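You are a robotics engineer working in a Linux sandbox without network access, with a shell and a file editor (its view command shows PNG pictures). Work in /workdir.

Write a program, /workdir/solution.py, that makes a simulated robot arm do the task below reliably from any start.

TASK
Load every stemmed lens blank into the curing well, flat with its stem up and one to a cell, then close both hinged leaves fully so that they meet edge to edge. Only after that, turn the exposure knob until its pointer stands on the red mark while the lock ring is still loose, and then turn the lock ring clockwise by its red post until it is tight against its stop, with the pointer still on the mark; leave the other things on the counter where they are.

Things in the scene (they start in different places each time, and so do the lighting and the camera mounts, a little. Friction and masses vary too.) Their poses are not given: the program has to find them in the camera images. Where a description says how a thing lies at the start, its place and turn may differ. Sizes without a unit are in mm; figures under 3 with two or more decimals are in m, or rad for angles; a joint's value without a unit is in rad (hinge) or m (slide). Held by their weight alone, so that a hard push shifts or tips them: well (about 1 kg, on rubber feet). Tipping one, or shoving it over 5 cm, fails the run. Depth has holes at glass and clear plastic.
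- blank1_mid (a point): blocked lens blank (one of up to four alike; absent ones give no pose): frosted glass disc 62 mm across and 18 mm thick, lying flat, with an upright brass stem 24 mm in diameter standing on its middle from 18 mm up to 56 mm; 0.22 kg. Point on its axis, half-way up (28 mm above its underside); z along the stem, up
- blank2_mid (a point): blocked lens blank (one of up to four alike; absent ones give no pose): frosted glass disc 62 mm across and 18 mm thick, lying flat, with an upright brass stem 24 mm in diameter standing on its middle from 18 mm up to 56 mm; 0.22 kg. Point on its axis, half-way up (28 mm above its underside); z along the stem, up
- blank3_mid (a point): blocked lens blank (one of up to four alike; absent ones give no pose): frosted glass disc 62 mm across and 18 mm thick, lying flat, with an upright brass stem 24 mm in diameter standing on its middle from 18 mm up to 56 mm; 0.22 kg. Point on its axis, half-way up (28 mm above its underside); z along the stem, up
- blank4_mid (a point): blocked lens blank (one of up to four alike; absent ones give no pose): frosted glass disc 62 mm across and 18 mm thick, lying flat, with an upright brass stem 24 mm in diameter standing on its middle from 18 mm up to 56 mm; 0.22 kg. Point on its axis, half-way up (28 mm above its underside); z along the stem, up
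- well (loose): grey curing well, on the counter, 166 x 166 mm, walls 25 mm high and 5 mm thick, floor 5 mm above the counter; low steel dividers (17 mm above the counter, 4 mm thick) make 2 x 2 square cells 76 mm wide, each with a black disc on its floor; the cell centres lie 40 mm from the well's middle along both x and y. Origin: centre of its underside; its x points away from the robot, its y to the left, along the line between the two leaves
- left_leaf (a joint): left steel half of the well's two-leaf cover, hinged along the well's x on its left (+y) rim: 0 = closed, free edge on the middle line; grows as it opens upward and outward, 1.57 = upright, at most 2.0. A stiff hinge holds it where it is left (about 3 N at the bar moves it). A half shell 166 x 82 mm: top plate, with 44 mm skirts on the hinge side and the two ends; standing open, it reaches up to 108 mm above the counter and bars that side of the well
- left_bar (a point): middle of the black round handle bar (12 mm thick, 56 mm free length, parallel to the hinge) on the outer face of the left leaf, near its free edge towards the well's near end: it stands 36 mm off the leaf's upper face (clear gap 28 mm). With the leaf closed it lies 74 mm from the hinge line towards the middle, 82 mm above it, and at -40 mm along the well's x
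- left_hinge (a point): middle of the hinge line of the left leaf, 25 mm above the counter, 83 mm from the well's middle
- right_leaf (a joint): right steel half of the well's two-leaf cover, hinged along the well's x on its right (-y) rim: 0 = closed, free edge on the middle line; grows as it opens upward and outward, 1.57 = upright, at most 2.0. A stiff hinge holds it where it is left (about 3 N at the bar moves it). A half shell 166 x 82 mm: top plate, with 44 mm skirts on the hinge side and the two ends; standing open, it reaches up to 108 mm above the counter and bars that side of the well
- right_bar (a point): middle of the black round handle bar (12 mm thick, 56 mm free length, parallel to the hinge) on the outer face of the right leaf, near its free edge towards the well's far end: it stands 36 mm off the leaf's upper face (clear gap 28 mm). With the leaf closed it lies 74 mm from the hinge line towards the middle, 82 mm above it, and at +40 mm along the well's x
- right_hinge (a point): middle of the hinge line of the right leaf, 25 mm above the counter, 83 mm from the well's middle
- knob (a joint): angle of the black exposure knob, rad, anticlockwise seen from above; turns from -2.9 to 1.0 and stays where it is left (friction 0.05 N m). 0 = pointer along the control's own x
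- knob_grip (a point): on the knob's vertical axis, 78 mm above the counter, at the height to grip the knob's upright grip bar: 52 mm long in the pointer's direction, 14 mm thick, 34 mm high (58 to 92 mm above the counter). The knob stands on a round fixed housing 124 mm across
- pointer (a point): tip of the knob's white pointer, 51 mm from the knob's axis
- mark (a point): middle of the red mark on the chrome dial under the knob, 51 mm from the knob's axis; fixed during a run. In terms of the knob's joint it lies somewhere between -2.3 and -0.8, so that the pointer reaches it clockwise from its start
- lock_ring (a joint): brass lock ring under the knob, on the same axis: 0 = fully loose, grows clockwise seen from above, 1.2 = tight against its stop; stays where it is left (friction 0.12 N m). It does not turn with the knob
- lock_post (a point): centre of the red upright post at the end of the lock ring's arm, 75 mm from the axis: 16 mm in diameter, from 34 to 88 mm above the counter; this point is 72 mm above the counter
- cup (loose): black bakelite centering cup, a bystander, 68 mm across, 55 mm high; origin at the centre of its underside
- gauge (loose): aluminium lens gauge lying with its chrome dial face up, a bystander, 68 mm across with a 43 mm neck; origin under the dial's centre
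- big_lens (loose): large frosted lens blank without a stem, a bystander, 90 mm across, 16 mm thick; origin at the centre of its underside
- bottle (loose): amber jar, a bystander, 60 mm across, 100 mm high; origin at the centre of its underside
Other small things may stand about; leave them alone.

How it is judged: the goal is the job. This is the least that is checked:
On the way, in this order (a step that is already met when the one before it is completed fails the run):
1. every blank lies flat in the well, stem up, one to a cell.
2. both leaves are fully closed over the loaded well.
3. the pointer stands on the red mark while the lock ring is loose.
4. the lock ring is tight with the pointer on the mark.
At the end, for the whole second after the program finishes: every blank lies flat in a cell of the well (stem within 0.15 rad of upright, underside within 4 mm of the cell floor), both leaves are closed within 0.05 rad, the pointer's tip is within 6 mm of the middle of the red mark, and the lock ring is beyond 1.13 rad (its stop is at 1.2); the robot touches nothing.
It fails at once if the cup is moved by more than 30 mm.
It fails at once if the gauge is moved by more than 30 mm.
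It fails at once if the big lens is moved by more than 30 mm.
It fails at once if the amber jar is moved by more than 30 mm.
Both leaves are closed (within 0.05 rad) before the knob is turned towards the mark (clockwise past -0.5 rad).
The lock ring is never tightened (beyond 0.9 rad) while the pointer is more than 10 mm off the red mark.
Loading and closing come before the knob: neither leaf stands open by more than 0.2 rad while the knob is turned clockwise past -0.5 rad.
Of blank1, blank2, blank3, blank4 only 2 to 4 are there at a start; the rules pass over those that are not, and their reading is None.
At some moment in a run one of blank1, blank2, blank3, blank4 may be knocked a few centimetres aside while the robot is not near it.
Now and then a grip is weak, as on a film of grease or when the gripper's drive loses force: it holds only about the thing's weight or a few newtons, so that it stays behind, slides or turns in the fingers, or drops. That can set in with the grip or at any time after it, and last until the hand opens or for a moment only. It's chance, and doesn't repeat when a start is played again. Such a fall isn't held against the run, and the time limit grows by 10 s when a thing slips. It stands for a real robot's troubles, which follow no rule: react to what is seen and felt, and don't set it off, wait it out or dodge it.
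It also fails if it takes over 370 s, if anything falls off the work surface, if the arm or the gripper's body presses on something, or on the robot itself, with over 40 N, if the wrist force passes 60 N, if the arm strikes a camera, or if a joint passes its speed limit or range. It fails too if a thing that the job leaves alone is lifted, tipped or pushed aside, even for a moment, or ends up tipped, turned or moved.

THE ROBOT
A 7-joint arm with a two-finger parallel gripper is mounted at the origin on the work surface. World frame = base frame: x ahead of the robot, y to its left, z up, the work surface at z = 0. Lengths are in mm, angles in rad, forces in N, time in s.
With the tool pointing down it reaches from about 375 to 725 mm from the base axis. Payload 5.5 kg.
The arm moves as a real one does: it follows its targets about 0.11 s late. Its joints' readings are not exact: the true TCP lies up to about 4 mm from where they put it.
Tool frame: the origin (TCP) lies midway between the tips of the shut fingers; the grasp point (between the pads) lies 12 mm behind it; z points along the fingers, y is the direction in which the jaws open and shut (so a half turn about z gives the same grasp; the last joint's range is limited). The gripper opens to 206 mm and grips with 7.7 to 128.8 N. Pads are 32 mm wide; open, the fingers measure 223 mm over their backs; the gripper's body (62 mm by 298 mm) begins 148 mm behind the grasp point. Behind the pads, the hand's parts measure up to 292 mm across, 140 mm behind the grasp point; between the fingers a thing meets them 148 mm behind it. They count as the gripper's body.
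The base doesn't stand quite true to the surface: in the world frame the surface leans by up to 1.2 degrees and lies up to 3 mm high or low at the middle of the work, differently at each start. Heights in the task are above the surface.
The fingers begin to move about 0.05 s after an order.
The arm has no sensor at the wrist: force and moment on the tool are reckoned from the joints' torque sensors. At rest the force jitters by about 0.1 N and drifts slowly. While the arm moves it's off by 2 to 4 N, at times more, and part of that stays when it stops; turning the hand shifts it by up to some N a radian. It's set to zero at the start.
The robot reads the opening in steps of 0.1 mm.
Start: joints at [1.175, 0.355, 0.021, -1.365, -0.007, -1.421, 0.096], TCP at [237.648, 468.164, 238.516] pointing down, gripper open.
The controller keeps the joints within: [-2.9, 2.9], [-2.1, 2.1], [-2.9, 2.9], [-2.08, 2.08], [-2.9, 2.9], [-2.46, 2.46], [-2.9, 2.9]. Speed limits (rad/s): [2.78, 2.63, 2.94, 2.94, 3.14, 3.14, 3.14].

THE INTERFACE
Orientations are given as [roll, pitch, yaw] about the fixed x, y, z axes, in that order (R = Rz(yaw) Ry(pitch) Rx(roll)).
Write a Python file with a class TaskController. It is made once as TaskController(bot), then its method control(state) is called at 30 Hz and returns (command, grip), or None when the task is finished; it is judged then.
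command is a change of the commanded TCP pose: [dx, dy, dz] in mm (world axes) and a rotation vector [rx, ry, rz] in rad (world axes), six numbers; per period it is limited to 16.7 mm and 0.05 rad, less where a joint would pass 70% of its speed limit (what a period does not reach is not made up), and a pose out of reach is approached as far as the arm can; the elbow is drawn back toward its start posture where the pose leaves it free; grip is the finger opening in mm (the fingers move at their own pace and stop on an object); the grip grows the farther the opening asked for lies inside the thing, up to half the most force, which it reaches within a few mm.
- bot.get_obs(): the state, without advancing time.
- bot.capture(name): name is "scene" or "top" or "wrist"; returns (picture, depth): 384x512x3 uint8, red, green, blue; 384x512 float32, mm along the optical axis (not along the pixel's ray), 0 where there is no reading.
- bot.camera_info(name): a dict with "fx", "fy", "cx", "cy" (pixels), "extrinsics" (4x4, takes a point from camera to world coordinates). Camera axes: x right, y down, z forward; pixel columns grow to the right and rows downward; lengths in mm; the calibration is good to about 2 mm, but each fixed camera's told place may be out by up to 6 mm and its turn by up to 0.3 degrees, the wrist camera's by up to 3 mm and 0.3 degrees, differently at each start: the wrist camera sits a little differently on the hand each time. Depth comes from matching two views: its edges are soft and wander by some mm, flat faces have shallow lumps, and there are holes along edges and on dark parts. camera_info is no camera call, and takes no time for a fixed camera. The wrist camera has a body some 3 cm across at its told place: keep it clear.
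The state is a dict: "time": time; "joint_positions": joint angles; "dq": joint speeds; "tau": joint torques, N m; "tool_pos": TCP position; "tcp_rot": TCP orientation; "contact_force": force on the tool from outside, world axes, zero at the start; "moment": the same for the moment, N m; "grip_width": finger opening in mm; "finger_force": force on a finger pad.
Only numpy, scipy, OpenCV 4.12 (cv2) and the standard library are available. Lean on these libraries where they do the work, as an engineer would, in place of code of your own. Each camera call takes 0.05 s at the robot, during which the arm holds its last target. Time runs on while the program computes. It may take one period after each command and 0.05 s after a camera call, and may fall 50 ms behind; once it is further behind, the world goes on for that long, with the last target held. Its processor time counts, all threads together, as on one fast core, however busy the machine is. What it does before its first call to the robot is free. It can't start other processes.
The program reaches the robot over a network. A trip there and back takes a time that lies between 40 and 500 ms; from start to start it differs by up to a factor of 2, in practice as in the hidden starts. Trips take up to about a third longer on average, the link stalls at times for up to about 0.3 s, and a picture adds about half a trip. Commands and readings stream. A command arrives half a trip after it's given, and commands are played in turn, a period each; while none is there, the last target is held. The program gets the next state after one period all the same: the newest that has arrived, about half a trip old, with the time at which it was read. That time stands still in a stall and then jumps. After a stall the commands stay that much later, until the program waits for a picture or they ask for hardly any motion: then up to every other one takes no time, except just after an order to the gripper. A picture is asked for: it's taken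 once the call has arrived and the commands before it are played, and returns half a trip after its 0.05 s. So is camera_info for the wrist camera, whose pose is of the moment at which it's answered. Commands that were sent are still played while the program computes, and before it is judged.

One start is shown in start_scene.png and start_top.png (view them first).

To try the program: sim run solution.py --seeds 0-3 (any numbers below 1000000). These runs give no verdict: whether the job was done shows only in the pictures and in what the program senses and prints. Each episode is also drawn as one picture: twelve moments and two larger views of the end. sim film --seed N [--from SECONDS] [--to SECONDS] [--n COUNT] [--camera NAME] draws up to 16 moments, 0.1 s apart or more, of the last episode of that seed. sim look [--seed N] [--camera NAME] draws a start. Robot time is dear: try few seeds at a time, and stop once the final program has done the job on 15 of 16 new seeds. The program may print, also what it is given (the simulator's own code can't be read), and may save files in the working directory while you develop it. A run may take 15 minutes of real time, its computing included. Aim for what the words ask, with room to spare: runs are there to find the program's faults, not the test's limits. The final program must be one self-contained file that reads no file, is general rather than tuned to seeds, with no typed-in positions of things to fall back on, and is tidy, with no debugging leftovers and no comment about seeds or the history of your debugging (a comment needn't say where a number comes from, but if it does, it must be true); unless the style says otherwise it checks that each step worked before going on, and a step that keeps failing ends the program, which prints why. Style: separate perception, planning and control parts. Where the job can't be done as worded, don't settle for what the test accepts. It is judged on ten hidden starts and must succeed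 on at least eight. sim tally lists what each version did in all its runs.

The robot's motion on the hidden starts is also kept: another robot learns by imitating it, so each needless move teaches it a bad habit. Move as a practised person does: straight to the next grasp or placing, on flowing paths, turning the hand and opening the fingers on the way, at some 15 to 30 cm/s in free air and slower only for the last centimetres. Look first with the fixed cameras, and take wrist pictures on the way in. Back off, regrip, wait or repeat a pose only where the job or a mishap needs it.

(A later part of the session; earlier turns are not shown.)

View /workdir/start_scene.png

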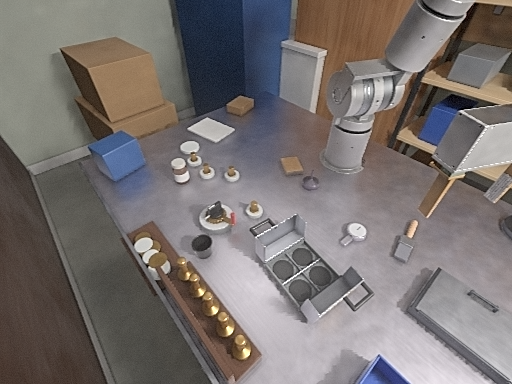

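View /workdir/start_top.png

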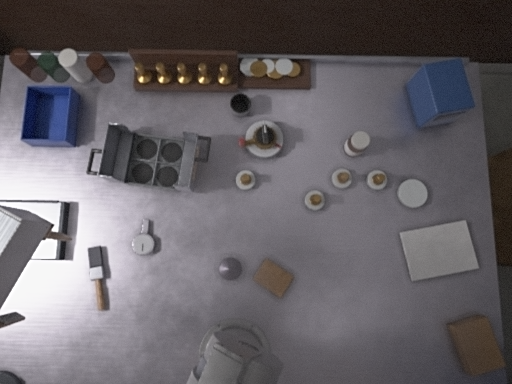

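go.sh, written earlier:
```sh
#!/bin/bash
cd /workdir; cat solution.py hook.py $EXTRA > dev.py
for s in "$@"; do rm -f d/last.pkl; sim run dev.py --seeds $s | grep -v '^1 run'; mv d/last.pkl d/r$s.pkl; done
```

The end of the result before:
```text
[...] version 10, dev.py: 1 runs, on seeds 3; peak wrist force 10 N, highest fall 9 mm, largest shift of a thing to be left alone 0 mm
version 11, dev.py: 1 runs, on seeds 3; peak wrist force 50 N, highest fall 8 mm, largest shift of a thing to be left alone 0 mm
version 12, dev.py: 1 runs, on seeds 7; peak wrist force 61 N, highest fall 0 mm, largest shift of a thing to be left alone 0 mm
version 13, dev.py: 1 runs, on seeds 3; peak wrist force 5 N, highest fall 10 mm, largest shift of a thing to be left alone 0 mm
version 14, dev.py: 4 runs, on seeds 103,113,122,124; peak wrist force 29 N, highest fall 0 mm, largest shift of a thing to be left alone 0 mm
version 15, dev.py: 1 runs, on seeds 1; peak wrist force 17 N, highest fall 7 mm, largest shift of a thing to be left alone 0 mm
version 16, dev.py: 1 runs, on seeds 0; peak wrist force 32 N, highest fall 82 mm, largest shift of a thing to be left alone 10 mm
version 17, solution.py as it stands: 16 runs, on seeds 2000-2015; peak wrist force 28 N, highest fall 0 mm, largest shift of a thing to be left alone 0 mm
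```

```bash
cd /workdir && sed -n 342,620p solution.py
```

```bash
cd /workdir && sed -n 620,875p solution.py
```

```bash
cd /workdir && cp solution.py v17.py && ./go.sh 2006
```

```text
def search_leaves(view, well):
    """The well with each leaf at the angle, over its whole range, that explains most points."""
    points = well_points(view, well, 40, 500)
    angles = np.arange(0, 2.01, 0.08)
    hits = np.array([abs(well_distance(Well(well.xy, well.yaw, {LEFT: a, RIGHT: a}), points, view.eye)) < 5 for a in angles])
    y = well.local(points[:, :2])[:, 1]
    return Well(well.xy, well.yaw, {side: angles[hits[:, side * y > 0].sum(axis=1).argmax()] for side in (LEFT, RIGHT)})


def well_support(view, well):
    """Share of the points that lie on the model, on the half of the well that fits worse."""
    points = well_points(view, well, 20, 800)
    y = well.local(points[:, :2])[:, 1]
    on_model = abs(well_distance(well, points, view.eye)) < 3
    return min(on_model[side * y > 0].sum() / max((side * y > 0).sum(), 30) for side in (LEFT, RIGHT))


def track_well(view, last):
    """The well in a wrist view, searched for more widely if it is not where it was last seen."""
    for shift in ((0, 0), (0, 25), (0, -25), (25, 0), (-25, 0)):
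        well = fit_well(view, search_leaves(view, Well(last.xy + shift, last.yaw, {})))
        if well_support(view, well) > 0.5:
            return well
    raise Failure("the well is not recognised in the wrist picture")


def find_well(view, heights):
    def template(x, y):
        outer = np.maximum(abs(x), abs(y))
        return np.select([outer < 76, outer < 86, (abs(x) < 72) & (abs(y) < 125),
                          (abs(x) < 86) & (abs(y) < 148)], [9, 25, 30, 80], 0)

    score, xy, yaw = heights.best_match(template, 170, np.arange(-np.pi / 2, np.pi / 2, 0.1))
    if score < 0.55:
        raise Failure("the well was not found")
    return fit_well(view, search_leaves(view, Well(xy, yaw, {})), scales=(8.0, 3.0))


# ---- the knob and the lock ring ----

def dial_heights(dial, crossing, blur):
    """Heights a camera would measure on the control, built from level slices seen along its rays."""
    def disc(height, centre, radius):
        return height, norm(crossing[height] - centre) - radius

    def strip(height, angle, start, end, width):
        x, y = turned(crossing[height] - dial.xy, -angle).T
        return height, np.maximum(abs(x - (start + end) / 2) - (end - start) / 2, abs(y) - width / 2)

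    post = dial.post_at(dial.post)
    slices = [disc(15, dial.xy, HOUSING_R), disc(DIAL_H, dial.xy, HOUSING_R - 1),
              strip(46, dial.post, 0, POST_ORBIT, 16), disc(46, dial.xy, 37),
              disc(58, dial.xy, 27), strip(58, dial.pointer, 0, MARK_R, 5), disc(58, post, POST_D / 2),
              strip(75, dial.pointer, -26, 26, KNOB_THICK), disc(75, post, POST_D / 2),
              disc(POST_H, post, POST_D / 2), strip(KNOB_H, dial.pointer, -26, 26, KNOB_THICK)]
    seen = 0.0
    for height, outside in slices:
        seen = seen + (height - seen) * 0.5 * (1 - np.tanh(outside / blur))
    return seen


def fit_dial(view, guess, blur):
    """Refine the control's axis and find the bearings of its pointer and its post."""
    index = thinned(np.flatnonzero(view.near(guess.xy, 92) & (view.points[:, 2] < 100)), 3000)
    if len(index) < 300:
        raise Failure("the knob is not where it was expected")
    crossing = {h: view.at_height(index, h) for h in (15, DIAL_H, 46, 58, 75, POST_H, KNOB_H)}
    measured = view.points[index, 2]

    def residual(p):
        return dial_heights(Dial(p[:2], p[2], p[3]), crossing, blur) - measured

    def misfit(p):
        return np.minimum(abs(residual(p)), 25).sum()

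    def refine(p, scales):
        return robust_fit(residual, p, scales, [1, 1, .02, .02])

    p = np.r_[guess.xy, guess.pointer, guess.post]
    p[:2] = refine(p, [10.0])[:2]
    p = min((p + [0, 0, 0, turn] for turn in np.arange(0, 2 * np.pi, np.pi / 16)), key=misfit)
    p = min((p + [0, 0, turn, 0] for turn in np.arange(0, np.pi, np.pi / 10)), key=misfit)
    p = refine(p, [10.0])
    p = min(p, p + [0, 0, np.pi, 0], key=misfit)
    p = refine(p, [5.0])
    return Dial(p[:2], wrap(p[2]), wrap(p[3]))


def find_dial(view, heights):
    def template(x, y):
        radius = np.hypot(x, y)
        return np.select([radius < 26, radius < 37, radius < HOUSING_R], [68, 48, 33], 0)

    score, xy, _ = heights.best_match(template, 75, [0.0])
    if score < 0.85:
        raise Failure("the knob was not found")
    return fit_dial(view, Dial(xy, 0.0, np.pi / 2), blur=5.0)


def find_mark(view, dial):
    """Bearing of the red mark from the knob's axis, or None if it is hidden."""
    index = np.flatnonzero(view.red)
    offset = view.at_height(index, DIAL_H) - dial.xy
    mask = np.zeros_like(view.red)
    mask[index] = (abs(norm(offset) - MARK_R) < 12) & (abs(wrap(bearing(offset) - dial.post)) > 0.5)
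    blobs = view.blobs(mask, 15)
    return bearing(view.at_height(blobs[0], DIAL_H).mean(axis=0) - dial.xy) if blobs else None


# ---- the blanks ----

def blank_distances(blank, points):
    """Signed distances to a blank's glass disc and to its brass stem with the collar."""
    offset = points - blank.base
    up = offset @ blank.axis
    radius = norm(offset - up[:, None] * blank.axis)
    disc = box_distance(radius - DISC_R, abs(up - DISC_H / 2) - DISC_H / 2)
    stem = box_distance(radius - STEM_R, abs(up - 37) - 19)
    return disc, np.minimum(stem, box_distance(radius - 17, abs(up - 19) - 1))


def fit_blank(brass, other):
    """Pose of the blank that explains a patch of brass points and the points around it, or None."""
    brass = brass[thinned(np.arange(len(brass)), 200)].astype(float)
    other = other[thinned(np.arange(len(other)), 450)].astype(float)
    points, is_brass = np.r_[brass, other], np.arange(len(brass) + len(other)) < len(brass)
    if len(other) < 40:
        return None

    def distances(blank):
        disc, stem = blank_distances(blank, points)
        return np.where(is_brass, stem, np.minimum(disc, abs(stem) + 1.5))

    def refine(guess):
        across = np.linalg.svd(guess.axis[None])[2][1:]

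        def build(p):
            axis = guess.axis + p[3:] @ across
            axis = axis / norm(axis)
            return Blank(p[:3] - 28 * axis, axis)

        return build(robust_fit(lambda p: distances(build(p)), np.r_[guess.along(28), 0, 0], (3.0, 1.0), [1, 1, 1, .03, .03]))

    def support(blank):
        close = abs(distances(blank)) < 2
        on_disc = close & ~is_brass & (abs(blank_distances(blank, points)[1]) > 4)
        return close[is_brass].mean(), on_disc.sum() / min(len(other), 300)

    top = brass[brass[:, 2] > np.percentile(brass[:, 2], 90) - 3].mean(axis=0)
    blank = refine(Blank(top - [0, 0, BLANK_H], np.array([0.0, 0.0, 1.0])))
    if blank.tilt > 0.1 or min(support(blank)) < 0.5:
        axes = [np.r_[np.sin(tilt) * unit(turn), np.cos(tilt)]
                for tilt in (0.5, 1.0, 1.55, 2.03) for turn in np.arange(0, 2 * np.pi, np.pi / 8)]
        guesses = [Blank(brass.mean(axis=0) - [0, 0, 8] - 36 * axis, axis) for axis in axes]
        guesses.sort(key=lambda guess: np.minimum(abs(distances(guess)), 10).sum())
        blank = max([blank] + [refine(guess) for guess in guesses[:3]], key=lambda fit: sum(support(fit)))
    stem_share, disc_share = support(blank)
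    return blank if stem_share > 0.6 and disc_share > 0.25 else None


def blanks_seen(view, xy, radius, well, dial):
    """Blanks, in any attitude, within the radius of a place in a wrist view."""
    index = np.flatnonzero(view.near(xy, radius + 60) & (view.points[:, 2] > 8))
    index = index[norm(view.points[index, :2] - dial.xy) > HOUSING_R + 3]
    brass = np.zeros_like(view.brass)
    brass[index] = view.brass[index]
    blanks = []
    for blob in view.blobs(brass, 40):
        stem = view.points[blob[view.solid[blob]]]
        if len(stem) < 25 or norm(stem[:, :2].mean(axis=0) - xy) > radius:
            continue
        centre = stem.mean(axis=0)
        if any(norm(blank.along(37) - centre) < 25 for blank in blanks):
            continue
        other = view.points[index[view.solid[index] & ~view.brass[index]]]
        other = other[norm(other - centre) < 55]
        blank = fit_blank(stem, other[well_distance(well, other, view.eye) > 3])
        if blank is not None:
            blanks.append(blank)
    return blanks


def held_blank(view, hand, well):
    """The blank between the fingers, or None."""
    height = view.points[:, 2]
    close = view.near(hand[:2], 45) & view.solid & (height > hand[2] - 62) & (height < hand[2] + 40)
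    stem = view.points[close & view.brass & view.near(hand[:2], 24) & (height > hand[2] - 5)]
    other = view.points[close & ~view.brass]
    return fit_blank(stem, other[well_distance(well, other, view.eye) > 3]) if len(stem) >= 25 else None


def find_blanks(view, dial):
    """Rough places of the blanks in the overhead view: small brass patches that stand alone."""
    height, reach = view.points[:, 2], norm(view.points[:, :2])
    mask = view.brass & (view.near(WORK_CENTRE, 900) & (reach > 300) & (reach < 770) & (height < 100) | ~view.valid)
    mask &= ~view.near(dial.xy, HOUSING_R + 12)
    places = []
    for blob in view.blobs(mask, 20):
        blob = blob[view.valid[blob]]
        if not 15 <= len(blob) <= 220:
            continue
        xy = view.points[blob, :2].mean(axis=0)
        around = view.near(xy, 42)
        if (norm(xy - dial.xy) > 82 and 35 < np.percentile(height[around], 97)
                and (around & ~view.brass & (height > 10)).sum() > 90):
            places.append(xy)
    return places


# ======================================================================================
# Planning
# ======================================================================================

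PERIOD = 1 / 30
FREE_SPEED, NEAR_SPEED, LAST_SPEED, CREEP_SPEED = 260.0, 130.0, 45.0, 11.0
TURN_SPEED, LEAN_SPEED = 1.2, 0.6
MIN_REACH, WRIST_LENGTH = 365.0, 440.0
WRIST_RANGE = 2.65     # usable turn of the hand either way from the arm's bearing
STEM_GRASP_H = 27.0    # fingertips above a held blank's underside
CARRY_H = 100.0        # a held blank then passes over any other
BAR_GRASP_DEPTH, KNOB_GRASP_H, POST_GRASP_H = 19.0, 67.0, 62.0
STEM_OPEN, BAR_OPEN, KNOB_OPEN, POST_OPEN = 46.0, 31.0, 36.0, 36.0


def pose_at(xy, z, yaw, lean=0.0):
    return np.r_[xy, z, yaw, lean]


def hand_rotation(pose):
    return Rotation.from_euler("xyz", [np.pi, pose[4], pose[3]])


def raised(pose, rise):
    return pose + [0, 0, rise, 0, 0]


def withdrawn(pose, distance):
    """The pose moved back along the fingers."""
    return pose - np.r_[hand_rotation(pose).apply([0, 0, distance]), 0, 0]


def from_above(grasp):
    """Waypoints straight down onto the knob or the post."""
    return [(raised(grasp, 42), NEAR_SPEED), (raised(grasp, 10), NEAR_SPEED), (grasp, 2 * LAST_SPEED)]


def timed(start, waypoints, blend=0.33):
    """One pose per period along (pose, speed) waypoints, with corners, start and stop rounded off."""
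    poses = np.array([start] + [pose for pose, _ in waypoints])
    steps = np.diff(poses, axis=0)
    durations = np.maximum(norm(steps[:, :3]) / [speed for _, speed in waypoints],
                           norm(steps[:, 3:] / [TURN_SPEED, LEAN_SPEED]))
    times = np.r_[0, np.cumsum(durations + 1e-6)]
    window = np.hanning(int(blend * 1.4 / PERIOD) + 2)[1:-1]
    clock = PERIOD * np.arange(2 - len(window), np.ceil(times[-1] / PERIOD) + len(window))
    return np.column_stack([np.convolve(np.interp(clock, times, column), window / window.sum(), "valid")
                            for column in poses.T])


def route(heights, start, goal, carrying):
    """Waypoints of a smooth path that clears everything; a load goes around things rather than over."""
    radius, clearance, lowest = (50, STEM_GRASP_H + 24, CARRY_H) if carrying else (45, 22, 80.0)
    chord = goal[:2] - start[:2]
    across = turned(chord, np.pi / 2) / max(norm(chord), 1.0)
    bows = np.arange(-240, 241, 40) if norm(chord) > 100 else [0]
    controls = np.array([[start[:2], start[:2] + chord / 3 + a * across, goal[:2] - chord * lead + b * across, goal[:2]]
                         for a in bows for b in bows for lead in (1 / 3, 0.0)])
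    u = np.linspace(0, 1, 41)[:, None]
    curves = np.hstack([(1 - u) ** 3, 3 * u * (1 - u) ** 2, 3 * u ** 2 * (1 - u), u ** 3]) @ controls
    steps = norm(np.diff(curves, axis=1))
    needed = np.maximum(heights.highest(curves, radius) + clearance, lowest)
    cost = steps.sum(axis=1) + 1.5 * np.maximum(needed.max(axis=1), goal[2])
    cost += 50 * np.maximum(min(MIN_REACH, norm(start[:2]), norm(goal[:2])) - norm(curves).min(axis=1), 0)
    cost += 50 * np.maximum(norm(curves).max(axis=1) - max(700, norm(start[:2]), norm(goal[:2])), 0)
    if carrying:
        cost += (steps * np.maximum(heights.highest(curves, DISC_R)[:, 1:] - 12, 0)).sum(axis=1) / 50
    best = cost.argmin()
    curve, needed, run = curves[best], needed[best], np.r_[0, np.cumsum(steps[best])]
```

```text

    share = run / max(run[-1], 1e-6)
    needed[0], needed[-1] = max(needed[0], start[2]), max(needed[-1], goal[2])
    z = upper_hull(run, (needed[None] - 1.2 * abs(run[:, None] - run[None])).max(axis=1))
    yaw = start[3] + share * (goal[3] - start[3])
    lift = [(pose_at(start[:2], min(start[2] + 25, z[0]), start[3]), NEAR_SPEED)]
    return lift + [(pose_at(*point), FREE_SPEED) for point in zip(curve, z, yaw)] + [(goal, FREE_SPEED)]


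def upper_hull(run, z):
    """The lowest profile without dips that lies on or above z."""
    if run[-1] < 1:
        return np.full_like(z, z.max())
    corners = np.r_[np.c_[run, z], [[0, -1], [run[-1], -1]]]
    top = np.sort([k for k in ConvexHull(corners).vertices if k < len(run)])
    return np.interp(run, run[top], z[top])


def reachable_yaw(yaw, xy, near, turn=0.0):
    """The half-turn twin of a grasp that is nearest to a yaw and leaves the wrist room for a turn."""
    twins = yaw + np.pi * np.arange(-3, 4)
    excess = np.maximum(np.maximum(abs(twins - bearing(xy)), abs(twins + turn - bearing(xy))) - WRIST_RANGE, 0)
    return twins[np.argmin(abs(twins - near) + 100 * excess)]


def stem_grasp_yaw(obstacles, xy, tip_height, preferred):
    """The yaw nearest to the preferred one at which the open fingers have room around a stem."""
    offset = obstacles[(obstacles[:, 2] > tip_height - 4) & (obstacles[:, 2] < 135), :2] - xy
    offset = offset[(norm(offset) > 26) & (norm(offset) < 70)]
    if len(offset) < 8:
        return preferred
    turns = np.linspace(-np.pi / 2, np.pi / 2, 19)
    room = []
    for turn in turns:
        x, y = abs(turned(offset, -preferred - turn)).T
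        room.append(np.partition(box_distance(x - FINGER_HALF_WIDTH, y - STEM_OPEN / 2 - FINGER_THICK), 5)[5])
    return preferred + turns[np.argmax(np.minimum(room, 14) - 2 * abs(turns))]


def way_out(obstacles, pose):
    """Waypoints that take a grasped blank clear of anything tall beside or above its rim."""
    offset = obstacles[obstacles[:, 2] > 45, :2] - pose[:2]
    offset = offset[(norm(offset) > 26) & (norm(offset) < DISC_R + 11)]
    if len(offset) < 10:
        return []
    shift = -(DISC_R + 15 - norm(offset).min()) * unit(bearing(offset.mean(axis=0)))
    return [(raised(pose, 20), NEAR_SPEED), (pose_at(pose[:2] + shift, pose[2] + 28, pose[3]), NEAR_SPEED)]


def leaf_swing(well, side, floor):
    """Waypoints that take a leaf's bar from where it stands to a little past shut.

    The pads slide up the bar while it rises and down it once it is over the hinge, so that their
    friction helps the leaf along."""
    angles = np.linspace(well.leaf[side], -0.03, 30)
    slide = np.interp(angles, [-0.03, 1.0, 1.2, max(angles[0], 1.3)], [0, 6, 6, 1])
    bars = [well.bar(side, angle) for angle in angles]
    return [(pose_at(bar[:2], bar[2] + floor - BAR_GRASP_DEPTH + rise, well.yaw), 150.0 if angle > 0.07 else LAST_SPEED)
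            for bar, rise, angle in zip(bars, slide - slide[0], angles)]


def free_spot(heights, near, blanks):
    """The nearest place well within reach where a blank can be put on the bare counter."""
    places = heights.cell_centres().reshape(-1, 2)
    places = places[(abs(norm(places) - 510) < 80) & (norm(places - WORK_CENTRE[:2]) < 400)]
    places = places[(heights.highest(places, 60) < 16) & (heights.highest(places, 100) < 70)]
    for xy in blanks:
        places = places[norm(places - xy) > 110]
    if not len(places):
        raise Failure("there is no room to stand a fallen blank up")
    return places[norm(places - near).argmin()]


def righting_poses(blank, floor, spot, present_yaw):
    """Grasp across a fallen blank's stem, and the pose that sets it on its rim, steep enough to drop flat."""
    heading = bearing(blank.axis)
    lean = next((a for a in (0.46, 0.35)
                 if norm(blank.base[:2] + WRIST_LENGTH * np.sin(a) * unit(heading)) > MIN_REACH), 0.25)
    yaw = reachable_yaw(heading, blank.base, present_yaw)
    sense = np.sign(np.cos(yaw - heading))
    fingers = np.r_[-np.sin(lean) * unit(heading), -np.cos(lean)]
    stem = blank.along(42 + 30 * (0.46 - lean))
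    depth = min(9, (stem[2] - FINGER_HALF_WIDTH * np.sin(lean) - 5) / np.cos(lean))
    grasp = np.r_[stem + depth * fingers + [0, 0, floor], yaw, sense * lean]

    tilt = 0.78
    sideways = reachable_yaw(bearing(spot) + np.pi / 2, spot, yaw)
    put = pose_at(spot, 0, sideways, sense * (lean + tilt - blank.tilt))
    base = (hand_rotation(put) * hand_rotation(grasp).inv()).apply(blank.base + [0, 0, floor] - grasp[:3])
    put[:3] = np.r_[spot, floor + DISC_R * np.sin(tilt) + 10] - base
    return grasp, put


def ring_swing(dial, start, end, z, yaw):
    """Hand poses that follow the post clockwise, with the jaws closing along its way."""
    angles = np.linspace(start, end, 25)
    lowest = bearing(dial.xy) - WRIST_RANGE
    return [pose_at(dial.post_at(a), z, max(yaw + a - dial.post, lowest)) for a in angles]


# ======================================================================================
# Control
# ======================================================================================

class Arm:
    """Streams hand poses to the robot and takes pictures.  Moves are generators of commands."""

    def __init__(self, bot):
        self.bot = bot
        self.state = bot.get_obs()
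        self.top_info = bot.camera_info("top")
        self.first_shot = bot.capture("top")
        self.frame = level_frame(View(self.first_shot, self.top_info, np.array(self.top_info["extrinsics"])))

        asked = bot.get_obs()["time"]
        self.wrist_info = bot.camera_info("wrist")
        self.state = bot.get_obs()
        self.trip = np.clip(self.state["time"] - asked, 0.05, 0.6)
        self.mount = np.linalg.inv(tool_transform(self.state)) @ np.array(self.wrist_info["extrinsics"])
        self.mount_checked = False

        self.pose = self.measured_pose()
        self.ordered = tool_transform(self.state)
        self.opening = self.state["grip_width"]

    def tool(self):
        return np.linalg.inv(self.frame) @ tool_transform(self.state)

    def measured_pose(self):
        tool = self.tool()
        return np.r_[tool[:3, 3], bearing(tool[:2, 0]), -np.arcsin(tool[2, 0])]

    def force(self):
        return np.array(self.state["contact_force"]) @ self.frame[:3, :3]

    def pushed(self, limit):
        """A test for whether the force on the hand has changed by more than the limit since now."""
        before = self.force()
        return lambda: norm(self.force() - before) > limit

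    def command(self, pose):
        target = self.frame @ transform(hand_rotation(pose).as_matrix(), pose[:3])
        turn = Rotation.from_matrix(target[:3, :3] @ self.ordered[:3, :3].T).as_rotvec()
        step = np.r_[target[:3, 3] - self.ordered[:3, 3], turn]
        self.pose, self.ordered = np.array(pose, float), target
        return step, self.opening

    def follow(self, waypoints, opening=None, open_above=None, stop=None, blend=0.33):
        """Move through the waypoints; returns False if `stop` cut the move short.

        The fingers go to `opening` on the way, once the hand is above `open_above`."""
        for pose in timed(self.pose, waypoints, blend):
            if opening is not None and (open_above is None or pose[2] > open_above):
                self.opening = opening
            if stop is not None and stop():
                return False
            yield self.command(pose)
        if opening is not None:
            self.opening = opening
        return True

    def hold(self, seconds):
        for _ in range(int(round(seconds / PERIOD))):
            yield self.command(self.pose)

    def wait_for(self, condition, seconds):
        for _ in range(int((seconds + 2 * self.trip) / PERIOD)):
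            if condition():
                return True
            yield self.command(self.pose)
        return condition()

    def reach_in(self, waypoints):
        """Move in among things; backs out and returns False if the hand meets something."""
        start = self.pose
        if (yield from self.follow(waypoints, stop=self.pushed(18))):
            return True
        yield from self.follow([(raised(self.pose, start[2] - self.pose[2]), NEAR_SPEED)])
        return False

    def grip(self, size, squeeze, ease=0.0):
        """Close on a thing of known size; returns whether the fingers feel it.

        Meanwhile the hand eases up by `ease`, so that its settling does not press the thing down."""
        travel = self.opening - size
        self.opening = size - squeeze
        if ease:
            yield from self.follow([(raised(self.pose, ease), LAST_SPEED)], blend=0.15)
        return (yield from self.wait_for(
            lambda: self.state["grip_width"] < size + 0.6 and self.state["finger_force"] > 0.6, 0.5 + travel / 200))

    def release(self, opening):
        self.opening = opening
        yield from self.hold(0.17)

    def top_view(self, shot=None):
        pose = np.linalg.inv(self.frame) @ np.array(self.top_info["extrinsics"])
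        return View(shot or self.bot.capture("top"), self.top_info, pose)

    def wrist_view(self, settle=0.33):
        """A wrist picture from rest, with the hand's own pixels taken out."""
        yield from self.hold(settle)
        shot = self.bot.capture("wrist")
        self.state = self.bot.get_obs()
        yield from self.wait_for(lambda: norm(self.state["dq"]) < 0.06, 0.5)    # a stalled link gives an old state
        measured = self.measured_pose()
        measured[3] = self.pose[3] + wrap(measured[3] - self.pose[3])
        if norm(measured[:3] - self.pose[:3]) > 7 or abs(measured[3] - self.pose[3]) > 0.05:
            self.pose, self.ordered = measured, tool_transform(self.state)   # the arm fell short of its orders
        width = self.state["grip_width"]
        if not self.mount_checked:
            self.mount[:3, 3] -= mount_error(shot[1], self.wrist_info, self.mount, width)
            self.mount_checked = True
        view = View(shot, self.wrist_info, self.tool() @ self.mount)
        view.valid &= ~hand_pixels(shot[1], self.wrist_info, self.mount, width)
        return view


class Job:
    """The task's steps in order, each checked before the next."""
    TRIES = 4

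    def __init__(self, arm):
        self.arm = arm
        view = arm.top_view(arm.first_shot)
        self.heights = HeightMap(view)
        self.well = find_well(view, self.heights)
        self.dial = find_dial(view, self.heights)
        self.waiting = find_blanks(view, self.dial)
        self.count = len(self.waiting)
        self.filled = set()
        self.bare = []      # places where a close look showed no blank
        self.mark = None
        self.standing = view.points[view.solid & (view.points[:, 2] > 20)]
        for xy in self.waiting:
            self.heights.clear(xy, DISC_R + 8, below=BLANK_H + 12)
        self.heights.add_points(self.well.crest())     # overhead depth blurs thin parts down
        self.heights.add(self.dial.xy, 26, KNOB_H)
        self.heights.add(self.dial.post_at(self.dial.post), POST_D / 2, POST_H)

    def run(self):
        view = yield from self.load_all()
        yield from self.close_leaves(view)
        view = yield from self.set_knob()
        swung = yield from self.tighten_ring(view)
        print(f"done: {len(self.filled)} blanks seated, leaves at {self.well.leaf[LEFT]:.3f} and "
              f"{self.well.leaf[RIGHT]:.3f} rad, pointer {abs(self.pointer_error()) * MARK_R:.1f} mm from the mark, "
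              f"ring turned {swung:.2f} rad to its stop")

    def travel(self, goal, opening):
        """Take the empty hand to a pose, lifted if need be to clear what stands there."""
        goal = raised(goal, max(self.heights.highest(goal[None, :2], 45)[0] + 22 - goal[2], 0))
        yield from self.arm.follow(route(self.heights, self.arm.pose, goal, carrying=False), opening, open_above=80)

    # ---- loading ----
```

```text
seed 2006: ran (67.71 s, 1.58 s of it while the program computed)
  peaks (forces smoothed over 0.04 s; joint_speed as a share of its limit): {'wrist_N': 16.99, 'joint_speed': 0.36}
  printed:
    done: 3 blanks seated, leaves at -0.002 and -0.002 rad, pointer 0.5 mm from the mark, ring turned 1.15 rad to its stop
    trip 0.16 loads 4 swings 2 turns 1 pushes 1 false []
seed 2006 drawn, picture: /workdir/pics/film_80_2006.png
```

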